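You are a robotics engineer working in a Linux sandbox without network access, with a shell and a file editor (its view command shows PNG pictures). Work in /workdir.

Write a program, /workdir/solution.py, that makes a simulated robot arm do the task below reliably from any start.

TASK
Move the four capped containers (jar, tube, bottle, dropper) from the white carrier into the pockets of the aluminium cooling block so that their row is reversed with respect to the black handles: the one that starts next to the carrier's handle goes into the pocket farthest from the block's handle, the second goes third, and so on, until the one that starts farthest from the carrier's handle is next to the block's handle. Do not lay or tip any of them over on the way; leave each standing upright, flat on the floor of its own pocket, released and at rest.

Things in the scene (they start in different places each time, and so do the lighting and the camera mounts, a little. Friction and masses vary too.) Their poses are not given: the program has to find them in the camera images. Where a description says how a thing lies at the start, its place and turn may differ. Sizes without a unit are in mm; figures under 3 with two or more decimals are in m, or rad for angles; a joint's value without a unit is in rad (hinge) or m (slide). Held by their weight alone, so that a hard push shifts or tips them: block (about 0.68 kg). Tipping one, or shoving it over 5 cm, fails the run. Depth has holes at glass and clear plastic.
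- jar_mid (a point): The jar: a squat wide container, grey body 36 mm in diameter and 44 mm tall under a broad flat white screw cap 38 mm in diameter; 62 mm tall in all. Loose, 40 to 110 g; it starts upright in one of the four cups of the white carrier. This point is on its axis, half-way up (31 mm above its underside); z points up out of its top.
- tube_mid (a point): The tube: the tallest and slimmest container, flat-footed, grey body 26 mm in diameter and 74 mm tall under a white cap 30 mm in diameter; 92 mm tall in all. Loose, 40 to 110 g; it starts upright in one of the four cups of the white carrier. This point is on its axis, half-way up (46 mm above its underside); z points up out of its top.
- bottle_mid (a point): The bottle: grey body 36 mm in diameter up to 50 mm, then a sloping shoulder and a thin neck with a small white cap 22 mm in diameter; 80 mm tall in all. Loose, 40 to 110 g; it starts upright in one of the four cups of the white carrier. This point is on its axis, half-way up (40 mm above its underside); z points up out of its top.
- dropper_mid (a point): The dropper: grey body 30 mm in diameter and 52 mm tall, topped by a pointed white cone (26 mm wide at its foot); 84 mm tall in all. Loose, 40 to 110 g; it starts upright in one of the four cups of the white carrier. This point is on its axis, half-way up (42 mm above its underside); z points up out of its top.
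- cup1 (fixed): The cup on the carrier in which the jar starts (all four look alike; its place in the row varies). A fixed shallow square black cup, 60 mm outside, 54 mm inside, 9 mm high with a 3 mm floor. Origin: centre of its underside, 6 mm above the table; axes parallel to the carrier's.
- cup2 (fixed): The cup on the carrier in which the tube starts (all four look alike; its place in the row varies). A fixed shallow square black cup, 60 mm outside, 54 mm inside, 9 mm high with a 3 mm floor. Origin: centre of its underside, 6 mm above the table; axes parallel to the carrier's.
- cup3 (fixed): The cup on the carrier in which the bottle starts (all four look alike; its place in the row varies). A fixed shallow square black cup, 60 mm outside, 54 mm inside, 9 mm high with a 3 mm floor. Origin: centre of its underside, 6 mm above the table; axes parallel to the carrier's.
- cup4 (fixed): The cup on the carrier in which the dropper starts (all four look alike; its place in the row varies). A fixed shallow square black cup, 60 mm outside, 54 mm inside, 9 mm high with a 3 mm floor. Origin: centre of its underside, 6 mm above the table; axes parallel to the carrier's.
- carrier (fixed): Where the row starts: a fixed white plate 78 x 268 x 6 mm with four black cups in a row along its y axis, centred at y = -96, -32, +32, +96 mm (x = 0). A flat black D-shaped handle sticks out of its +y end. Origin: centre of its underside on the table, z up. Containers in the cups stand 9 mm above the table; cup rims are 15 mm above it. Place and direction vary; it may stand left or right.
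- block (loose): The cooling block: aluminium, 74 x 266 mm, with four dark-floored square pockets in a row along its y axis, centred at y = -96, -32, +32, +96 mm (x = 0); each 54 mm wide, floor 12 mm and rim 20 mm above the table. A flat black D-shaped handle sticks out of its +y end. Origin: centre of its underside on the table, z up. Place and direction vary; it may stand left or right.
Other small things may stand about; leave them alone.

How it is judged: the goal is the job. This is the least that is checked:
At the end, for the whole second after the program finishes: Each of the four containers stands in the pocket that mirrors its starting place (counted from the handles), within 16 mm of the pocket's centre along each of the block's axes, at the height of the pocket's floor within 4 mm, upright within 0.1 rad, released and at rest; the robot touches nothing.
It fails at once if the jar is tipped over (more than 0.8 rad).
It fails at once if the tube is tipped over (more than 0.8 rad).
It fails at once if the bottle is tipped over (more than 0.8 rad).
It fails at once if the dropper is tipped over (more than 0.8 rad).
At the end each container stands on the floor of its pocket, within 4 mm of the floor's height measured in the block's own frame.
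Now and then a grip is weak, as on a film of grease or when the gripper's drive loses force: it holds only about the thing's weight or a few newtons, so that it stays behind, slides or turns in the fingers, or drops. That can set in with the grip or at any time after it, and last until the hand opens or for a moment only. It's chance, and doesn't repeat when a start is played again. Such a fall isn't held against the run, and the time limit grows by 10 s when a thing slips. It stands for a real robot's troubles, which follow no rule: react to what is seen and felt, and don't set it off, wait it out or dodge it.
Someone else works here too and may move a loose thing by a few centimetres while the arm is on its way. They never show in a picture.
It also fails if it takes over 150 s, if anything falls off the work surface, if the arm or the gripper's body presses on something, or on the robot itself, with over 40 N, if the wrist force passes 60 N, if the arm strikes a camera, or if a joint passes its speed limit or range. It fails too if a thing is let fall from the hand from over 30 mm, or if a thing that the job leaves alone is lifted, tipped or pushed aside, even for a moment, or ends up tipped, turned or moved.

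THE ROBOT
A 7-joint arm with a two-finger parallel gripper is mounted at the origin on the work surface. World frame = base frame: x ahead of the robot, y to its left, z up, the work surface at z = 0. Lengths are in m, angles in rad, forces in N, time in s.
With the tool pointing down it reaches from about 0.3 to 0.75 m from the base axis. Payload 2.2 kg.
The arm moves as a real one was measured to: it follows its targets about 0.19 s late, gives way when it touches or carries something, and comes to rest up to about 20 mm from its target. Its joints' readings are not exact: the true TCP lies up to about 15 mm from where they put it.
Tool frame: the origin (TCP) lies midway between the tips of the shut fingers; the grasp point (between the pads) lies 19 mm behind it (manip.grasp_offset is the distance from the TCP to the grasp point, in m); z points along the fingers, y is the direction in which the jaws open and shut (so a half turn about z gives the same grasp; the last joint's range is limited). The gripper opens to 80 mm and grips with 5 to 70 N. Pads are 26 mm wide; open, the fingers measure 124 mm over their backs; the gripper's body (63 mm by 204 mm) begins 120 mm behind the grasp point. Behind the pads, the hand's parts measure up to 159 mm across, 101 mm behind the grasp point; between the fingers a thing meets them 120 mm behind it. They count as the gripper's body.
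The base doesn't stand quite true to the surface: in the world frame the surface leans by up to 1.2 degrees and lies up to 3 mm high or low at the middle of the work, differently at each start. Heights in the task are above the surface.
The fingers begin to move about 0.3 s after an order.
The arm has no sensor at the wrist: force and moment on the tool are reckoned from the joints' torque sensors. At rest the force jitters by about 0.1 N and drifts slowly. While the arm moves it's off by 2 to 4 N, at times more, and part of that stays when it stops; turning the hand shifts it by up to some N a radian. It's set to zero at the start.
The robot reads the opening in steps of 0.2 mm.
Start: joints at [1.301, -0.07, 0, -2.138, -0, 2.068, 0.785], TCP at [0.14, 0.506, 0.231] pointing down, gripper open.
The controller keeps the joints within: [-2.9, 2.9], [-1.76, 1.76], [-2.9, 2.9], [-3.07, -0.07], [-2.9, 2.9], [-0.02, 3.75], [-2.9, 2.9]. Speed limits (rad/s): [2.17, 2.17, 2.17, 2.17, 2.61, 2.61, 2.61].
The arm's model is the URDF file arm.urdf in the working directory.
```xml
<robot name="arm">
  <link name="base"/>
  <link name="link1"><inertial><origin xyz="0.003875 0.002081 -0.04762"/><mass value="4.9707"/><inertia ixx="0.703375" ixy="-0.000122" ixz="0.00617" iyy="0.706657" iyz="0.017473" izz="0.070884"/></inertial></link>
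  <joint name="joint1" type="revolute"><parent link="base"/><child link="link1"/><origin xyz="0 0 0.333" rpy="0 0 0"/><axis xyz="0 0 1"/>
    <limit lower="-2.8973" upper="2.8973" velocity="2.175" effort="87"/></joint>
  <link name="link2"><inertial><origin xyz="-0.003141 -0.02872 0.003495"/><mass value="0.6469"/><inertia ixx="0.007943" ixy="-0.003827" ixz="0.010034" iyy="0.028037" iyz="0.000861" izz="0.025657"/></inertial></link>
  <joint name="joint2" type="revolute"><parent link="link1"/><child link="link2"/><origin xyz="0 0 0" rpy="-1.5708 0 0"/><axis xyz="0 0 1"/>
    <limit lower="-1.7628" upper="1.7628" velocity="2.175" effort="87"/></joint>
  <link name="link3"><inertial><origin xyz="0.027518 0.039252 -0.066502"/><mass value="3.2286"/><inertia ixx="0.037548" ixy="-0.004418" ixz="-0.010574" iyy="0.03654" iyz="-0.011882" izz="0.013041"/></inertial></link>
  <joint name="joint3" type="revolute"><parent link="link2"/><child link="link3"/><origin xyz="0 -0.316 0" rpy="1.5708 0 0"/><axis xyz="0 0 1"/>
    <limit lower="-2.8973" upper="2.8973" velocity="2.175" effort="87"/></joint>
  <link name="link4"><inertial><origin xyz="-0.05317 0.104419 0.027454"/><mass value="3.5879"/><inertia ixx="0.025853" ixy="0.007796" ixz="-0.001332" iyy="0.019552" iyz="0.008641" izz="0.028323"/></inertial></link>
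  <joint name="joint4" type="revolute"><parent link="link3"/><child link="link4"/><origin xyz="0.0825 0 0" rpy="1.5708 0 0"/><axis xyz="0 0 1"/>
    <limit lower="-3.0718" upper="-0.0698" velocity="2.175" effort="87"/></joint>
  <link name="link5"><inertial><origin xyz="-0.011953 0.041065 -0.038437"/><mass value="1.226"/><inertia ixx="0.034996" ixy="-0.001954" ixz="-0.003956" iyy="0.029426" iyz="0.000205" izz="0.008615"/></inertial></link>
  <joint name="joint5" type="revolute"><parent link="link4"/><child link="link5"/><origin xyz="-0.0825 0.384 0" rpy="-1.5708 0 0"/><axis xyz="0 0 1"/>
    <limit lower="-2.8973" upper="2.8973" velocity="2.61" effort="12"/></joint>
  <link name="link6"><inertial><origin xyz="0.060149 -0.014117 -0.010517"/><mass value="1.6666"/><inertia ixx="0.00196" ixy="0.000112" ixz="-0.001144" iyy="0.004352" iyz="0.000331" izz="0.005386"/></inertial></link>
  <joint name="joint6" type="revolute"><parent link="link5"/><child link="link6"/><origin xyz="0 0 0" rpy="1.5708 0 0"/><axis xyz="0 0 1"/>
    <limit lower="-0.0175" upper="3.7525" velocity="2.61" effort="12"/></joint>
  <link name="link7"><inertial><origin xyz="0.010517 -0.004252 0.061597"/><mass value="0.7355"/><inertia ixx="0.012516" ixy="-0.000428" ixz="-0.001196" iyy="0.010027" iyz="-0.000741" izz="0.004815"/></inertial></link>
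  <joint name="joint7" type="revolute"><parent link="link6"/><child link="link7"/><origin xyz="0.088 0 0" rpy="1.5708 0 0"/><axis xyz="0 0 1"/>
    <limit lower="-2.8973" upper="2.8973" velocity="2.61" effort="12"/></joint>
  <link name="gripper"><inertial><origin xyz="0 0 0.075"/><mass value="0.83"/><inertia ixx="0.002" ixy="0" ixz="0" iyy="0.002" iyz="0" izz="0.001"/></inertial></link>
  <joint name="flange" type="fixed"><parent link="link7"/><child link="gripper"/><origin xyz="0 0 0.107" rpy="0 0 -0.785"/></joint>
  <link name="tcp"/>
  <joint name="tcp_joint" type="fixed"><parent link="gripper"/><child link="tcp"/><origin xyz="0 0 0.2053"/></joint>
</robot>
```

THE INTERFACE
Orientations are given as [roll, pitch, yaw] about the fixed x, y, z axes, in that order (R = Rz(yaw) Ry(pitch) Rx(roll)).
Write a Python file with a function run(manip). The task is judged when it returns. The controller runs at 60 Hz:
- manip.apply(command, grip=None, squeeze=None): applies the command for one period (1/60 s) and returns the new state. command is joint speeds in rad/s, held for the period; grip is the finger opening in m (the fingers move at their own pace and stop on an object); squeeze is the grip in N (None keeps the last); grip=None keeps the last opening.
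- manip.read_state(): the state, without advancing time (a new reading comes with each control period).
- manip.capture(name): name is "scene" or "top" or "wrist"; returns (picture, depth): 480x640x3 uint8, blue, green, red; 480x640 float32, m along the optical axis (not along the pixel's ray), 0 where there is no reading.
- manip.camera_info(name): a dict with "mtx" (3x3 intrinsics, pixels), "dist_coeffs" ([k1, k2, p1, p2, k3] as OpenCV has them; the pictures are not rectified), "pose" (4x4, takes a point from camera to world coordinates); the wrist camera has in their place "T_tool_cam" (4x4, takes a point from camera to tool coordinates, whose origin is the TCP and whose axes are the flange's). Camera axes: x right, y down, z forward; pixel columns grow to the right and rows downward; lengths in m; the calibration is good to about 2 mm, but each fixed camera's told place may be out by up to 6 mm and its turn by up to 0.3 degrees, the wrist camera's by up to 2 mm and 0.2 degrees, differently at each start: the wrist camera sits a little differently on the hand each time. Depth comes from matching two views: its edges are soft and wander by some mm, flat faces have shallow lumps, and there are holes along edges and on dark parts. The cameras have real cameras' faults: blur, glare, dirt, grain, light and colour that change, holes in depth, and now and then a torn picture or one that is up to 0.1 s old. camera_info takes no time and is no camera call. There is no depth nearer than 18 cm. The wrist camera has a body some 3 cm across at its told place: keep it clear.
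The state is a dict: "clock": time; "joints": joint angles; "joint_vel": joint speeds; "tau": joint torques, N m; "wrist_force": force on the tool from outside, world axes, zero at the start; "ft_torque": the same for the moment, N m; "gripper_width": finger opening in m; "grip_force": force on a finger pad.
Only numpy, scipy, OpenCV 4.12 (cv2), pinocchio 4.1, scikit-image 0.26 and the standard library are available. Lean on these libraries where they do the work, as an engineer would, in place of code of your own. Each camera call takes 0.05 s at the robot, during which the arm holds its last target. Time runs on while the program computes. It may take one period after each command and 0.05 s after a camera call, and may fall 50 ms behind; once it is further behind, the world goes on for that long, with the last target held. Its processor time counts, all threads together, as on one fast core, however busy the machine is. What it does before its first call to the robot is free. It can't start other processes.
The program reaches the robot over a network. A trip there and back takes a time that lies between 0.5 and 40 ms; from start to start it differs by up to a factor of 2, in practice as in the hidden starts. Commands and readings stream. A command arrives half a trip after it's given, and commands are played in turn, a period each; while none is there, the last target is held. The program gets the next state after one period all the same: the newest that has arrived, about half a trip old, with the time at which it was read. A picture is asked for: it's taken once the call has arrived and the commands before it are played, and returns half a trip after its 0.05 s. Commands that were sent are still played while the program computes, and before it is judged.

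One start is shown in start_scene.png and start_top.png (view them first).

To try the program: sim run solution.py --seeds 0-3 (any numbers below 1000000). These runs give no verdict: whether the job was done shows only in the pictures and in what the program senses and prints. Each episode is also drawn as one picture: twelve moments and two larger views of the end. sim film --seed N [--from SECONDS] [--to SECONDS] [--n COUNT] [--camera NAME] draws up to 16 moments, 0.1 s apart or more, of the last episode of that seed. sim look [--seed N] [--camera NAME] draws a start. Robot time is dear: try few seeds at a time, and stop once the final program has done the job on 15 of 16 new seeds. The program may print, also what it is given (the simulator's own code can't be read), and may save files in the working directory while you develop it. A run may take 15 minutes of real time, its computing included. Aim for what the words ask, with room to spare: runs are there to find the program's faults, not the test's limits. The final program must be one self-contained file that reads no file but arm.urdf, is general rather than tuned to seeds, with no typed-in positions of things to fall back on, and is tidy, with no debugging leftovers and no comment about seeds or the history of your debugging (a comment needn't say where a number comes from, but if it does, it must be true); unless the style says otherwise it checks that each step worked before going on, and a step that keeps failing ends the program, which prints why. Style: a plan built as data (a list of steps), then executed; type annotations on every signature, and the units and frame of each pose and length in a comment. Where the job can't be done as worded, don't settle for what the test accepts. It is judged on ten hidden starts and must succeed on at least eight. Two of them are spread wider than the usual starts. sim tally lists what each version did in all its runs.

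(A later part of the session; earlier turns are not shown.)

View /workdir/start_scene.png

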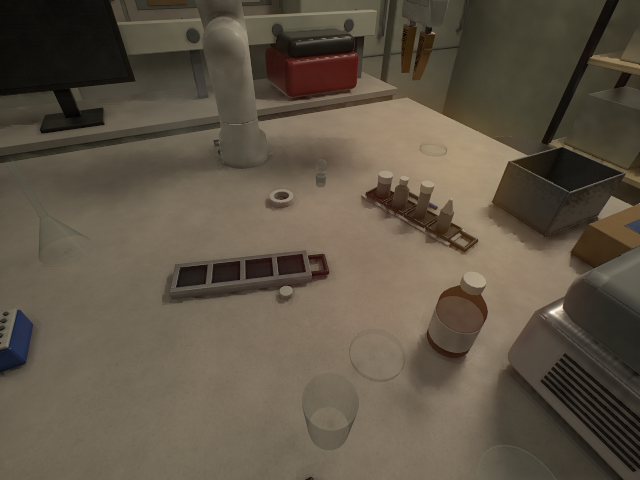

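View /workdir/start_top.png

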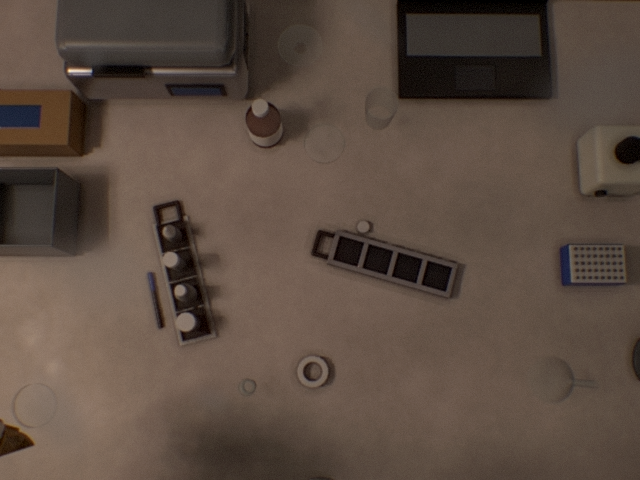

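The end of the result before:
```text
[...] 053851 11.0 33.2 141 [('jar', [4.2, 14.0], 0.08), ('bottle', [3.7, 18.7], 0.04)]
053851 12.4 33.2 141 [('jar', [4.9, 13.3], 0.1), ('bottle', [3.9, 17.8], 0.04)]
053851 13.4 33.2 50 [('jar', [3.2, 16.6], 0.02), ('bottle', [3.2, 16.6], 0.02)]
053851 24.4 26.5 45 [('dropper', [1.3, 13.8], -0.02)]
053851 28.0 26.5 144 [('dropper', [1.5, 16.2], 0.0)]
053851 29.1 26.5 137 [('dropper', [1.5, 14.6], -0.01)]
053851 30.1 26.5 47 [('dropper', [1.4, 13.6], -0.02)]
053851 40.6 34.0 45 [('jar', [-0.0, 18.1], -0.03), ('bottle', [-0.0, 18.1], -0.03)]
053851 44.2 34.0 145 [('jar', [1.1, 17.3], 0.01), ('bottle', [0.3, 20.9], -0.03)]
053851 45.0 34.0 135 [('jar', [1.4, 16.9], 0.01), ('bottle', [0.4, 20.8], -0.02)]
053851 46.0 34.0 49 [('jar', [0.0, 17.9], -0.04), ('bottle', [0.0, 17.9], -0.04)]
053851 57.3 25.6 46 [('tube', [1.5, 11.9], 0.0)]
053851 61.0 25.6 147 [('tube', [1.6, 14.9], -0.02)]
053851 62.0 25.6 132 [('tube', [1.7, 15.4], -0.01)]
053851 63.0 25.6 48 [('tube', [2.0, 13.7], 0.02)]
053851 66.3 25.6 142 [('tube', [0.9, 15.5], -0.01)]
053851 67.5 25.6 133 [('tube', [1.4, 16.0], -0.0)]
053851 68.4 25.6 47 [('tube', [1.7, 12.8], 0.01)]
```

```bash
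cd /workdir; cat > drop.py <<'E'

import random as _rd
_R=_rd.Random(_os.getpid());_D=dict(n=0,at=_R.randint(30,110),left=DROPS,open=0,skip=_R.randint(0,2),job=None,cup=None,done=set())
_oa=_Rec.apply
def _na(s,c,**k):
    if _D['open']>0: _D['open']-=1;k['grip']=.05
    elif _D['cup'] is not None and _D['cup']>=_D['skip'] and _D['cup'] not in _D['done'] and _D['left'] and _ARM[0].pose[2,3]>.12:
        _D['n']+=1
        if _D['n']>=_D['at']:
            _D['done'].add(_D['cup']);_D.update(n=0,at=_R.randint(30,110),left=_D['left']-1,open=35);print('   DROP',round(s.st['clock'],1))
    return _oa(s,c,**k)
_Rec.apply=_na
_oc=Job.carry
def carry(s,step):
    _D['cup']=step.cup
    try: _oc(s,step)
    finally: _D['cup']=None
Job.carry=carry
_ff=WristView.find_fallen
def _nff(s,k,o):
    b=_ff(s,k,o);print(f"   {_ARM[0].state['clock']:.1f} fallen",b and (k.name,(b.point(0)*1e3).round(1),b.axis.round(2)));return b
WristView.find_fallen=_nff
_td=Job.touch_down
def _ntd(s,*a):
    g=_td(s,*a);print(f"   {_ARM[0].state['clock']:.1f} touch gap {g*1e3:.1f} pitch {s.pitch:.2f}");return g
Job.touch_down=_ntd
E
cat > devd.sh <<'E'
#!/bin/bash
(cat solution.py; echo "VERBOSE=${V:-0};DROPS=${N:-2}"; cat rec.py drop.py) > devdrop.py; sim run devdrop.py --seeds $1
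E
chmod +x devd.sh; ./devd.sh 2,4,6
```

```text
seed 2: stopped at 150.01 s: out of time (150.01 s, 2.38 s of it while the program computed)
  peaks (forces smoothed over 0.04 s; joint_speed as a share of its limit): {'wrist_N': 5.08, 'joint_speed': 0.58}
  printed:
    row from the handle: tube, dropper, jar, bottle
       12.2 block [609.9 233.2] moved [  1.9 -14.8] -1.6
       16.4 touch gap -0.6 pitch 0.00
    tube stands in pocket 4, off centre and floor by [-0.2  0.2  0.1] mm
       DROP 27.4
       28.2 hold dropper None w 49.9 f 0.0 pitch 0.00
    28.2 s: carry failed: the dropper has slipped out of the hand
       34.0 touch gap -8.0 pitch -0.02
       40.3 fallen ('dropper', array([544.2,  94.7,  14.9]), array([-0.12,  0.99, -0.  ]))
       43.4 fallen ('dropper', array([554. , 100.8,  14.2]), array([-0.14,  0.99, -0.  ]))
       56.7 touch gap -2.4 pitch 0.93
       80.5 touch gap 1.1 pitch 0.00
    dropper stands in pocket 3, off centre and floor by [-1.2  0.  -0.3] mm
       DROP 90.7
       91.5 hold jar None w 49.9 f 0.0 pitch 0.00
    91.5 s: carry failed: the jar has slipped out of the hand
       96.3 touch gap -8.2 pitch -0.02
       101.3 fallen ('jar', array([554.1,  -9.9,  17.5]), array([0.19, 0.98, 0.01]))
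       104.0 fallen ('jar', array([564.3, -10.2,  17. ]), array([0.18, 0.98, 0.02]))
       115.7 touch gap -2.3 pitch 0.79
    128.1 s: locate failed: the jar could not be measured standing still
       141.2 touch gap 1.8 pitch 0.00
    jar stands in pocket 2, off centre and floor by [-0.7  1.9 -0.2] mm
seed 4: ran (119.72 s, 2.83 s of it while the program computed)
  peaks (forces smoothed over 0.04 s; joint_speed as a share of its limit): {'wrist_N': 6.16, 'joint_speed': 0.56}
  printed:
    row from the handle: jar, tube, bottle, dropper
       DROP 10.5
       11.2 hold jar None w 49.9 f 0.0 pitch 0.00
    11.2 s: carry failed: the jar has slipped out of the hand
       16.4 touch gap -7.9 pitch -0.01
       24.4 fallen ('jar', array([468.8, 238.2,  27.6]), array([ 0.42, -0.88,  0.22]))
       28.8 fallen ('jar', array([463.5, 237.8,  28.4]), array([ 0.44, -0.87,  0.21]))
       38.5 touch gap 1.6 pitch -0.79
       48.7 hold jar (array([-5.5, 16. ]), -0.02) w 34.0 f 30.0 pitch 0.00
       50.4 hold jar (array([-5.3, 18. ]), -0.012) w 34.0 f 30.0 pitch 0.00
       50.4 block [446.6 250. ] moved [ 6.6 -6. ] -0.3
       51.6 hold jar (array([-5.2, 16.5]), -0.001) w 34.0 f 30.0 pitch 0.00
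       54.4 touch gap -1.8 pitch 0.00
    jar stands in pocket 4, off centre and floor by [ 0.7  0.1 -0.6] mm
       DROP 63.4
       64.4 hold tube None w 42.3 f 0.0 pitch 0.00
    64.4 s: carry failed: the tube has slipped out of the hand
       69.5 touch gap -8.1 pitch -0.00
       74.2 fallen ('tube', array([501.5,  79. ,  10.8]), array([-0.07,  0.98,  0.2 ]))
       77.2 fallen ('tube', array([499.5, 170.7,  30.8]), array([ 0.08, -0.97, -0.23]))
    77.2 s: locate failed: the fallen tube looks different from close by
       84.2 fallen ('tube', array([501.2,  77.2,  11.1]), array([-0.07,  0.98,  0.19]))
       87.3 fallen ('tube', array([499.7, 170.6,  31.1]), array([ 0.08, -0.97, -0.24]))
    87.3 s: locate failed: the fallen tube looks different from close by
       94.4 fallen ('tube', array([500.9,  78.1,  10.8]), array([-0.06,  0.98,  0.2 ]))
       97.5 fallen ('tube', array([499.5, 170.7,  31. ]), array([ 0.08, -0.97, -0.24]))
    97.5 s: locate failed: the fallen tube looks different from close by
       104.6 fallen ('tube', array([501.4,  79.7,  11.7]), array([-0.07,  0.98,  0.19]))
       107.7 fallen ('tube', array([499.3, 170.6,  30.9]), array([ 0.07, -0.97, -0.24]))
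    107.7 s: locate failed: the fallen tube looks different from close by
       114.8 fallen ('tube', array([501.3,  78.7,  11.5]), array([-0.06,  0.98,  0.18]))
       118.0 fallen ('tube', array([499.8, 170.8,  31.1]), array([ 0.07, -0.97, -0.24]))
    118.0 s: locate failed: the fallen tube looks different from close by
    stopping: locate has failed 5 times
    rec 054602_28675
seed 6: ran (150.3 s, 3.14 s of it while the program computed)
  peaks (forces smoothed over 0.04 s; joint_speed as a share of its limit): {'wrist_N': 4.74, 'joint_speed': 0.62}
  printed:
    row from the handle: bottle, dropper, tube, jar
       11.9 block [664.4 241.5] moved [  8.4 -10.5] -1.4
       16.0 touch gap 0.8 pitch 0.00
    bottle stands in pocket 4, off centre and floor by [ 0.9 -0.4 -0.7] mm
       DROP 25.8
       26.6 hold dropper None w 49.9 f 0.0 pitch 0.00
    26.6 s: carry failed: the dropper has slipped out of the hand
       31.7 touch gap -8.0 pitch -0.03
       36.2 fallen ('dropper', array([554.9, -59.7,  13.5]), array([0.24, 0.97, 0.01]))
       39.0 fallen ('dropper', array([561.3, -58.2,  13.5]), array([0.25, 0.97, 0.01]))
       49.4 touch gap -3.6 pitch 0.93
       63.7 touch gap -3.6 pitch 0.00
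    dropper stands in pocket 3, off centre and floor by [ 1.9  1.3 -1.5] mm
       DROP 73.7
       74.5 hold tube None w 49.9 f 0.0 pitch 0.00
    74.5 s: carry failed: the tube has slipped out of the hand
       79.6 touch gap -8.0 pitch -0.03
       84.0 fallen ('tube', array([544.6, -52. ,  11.7]), array([0.4 , 0.91, 0.03]))
       86.7 fallen ('tube', array([551.4, -51.8,  12. ]), array([0.41, 0.91, 0.03]))
       97.5 touch gap -3.1 pitch 0.79
    106.2 s: locate failed: the tube could not be measured standing still
    114.2 s: locate failed: the tube could not be measured standing still
       125.5 touch gap -3.1 pitch 0.00
    tube stands in pocket 2, off centre and floor by [ 1.8  1.1 -0.5] mm
       130.7 fallen None
       132.1 fallen None
       134.1 fallen None
    141.5 s: locate failed: cannot reach [0.797 0.149 0.281]
    143.4 s: locate failed: cannot reach [0.798 0.15  0.279]
    145.2 s: locate failed: cannot reach [0.798 0.15  0.28 ]
    147.0 s: locate failed: cannot reach [0.798 0.15  0.28 ]
    148.8 s: locate failed: cannot reach [0.798 0.15  0.28 ]
    stopping: locate has failed 5 times
    rec 054623_28672
seed 2 drawn, picture: /workdir/pics/film_26_2.png
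seed 4 drawn, picture: /workdir/pics/film_26_4.png
seed 6 drawn, picture: /workdir/pics/film_26_6.png
3 run
```

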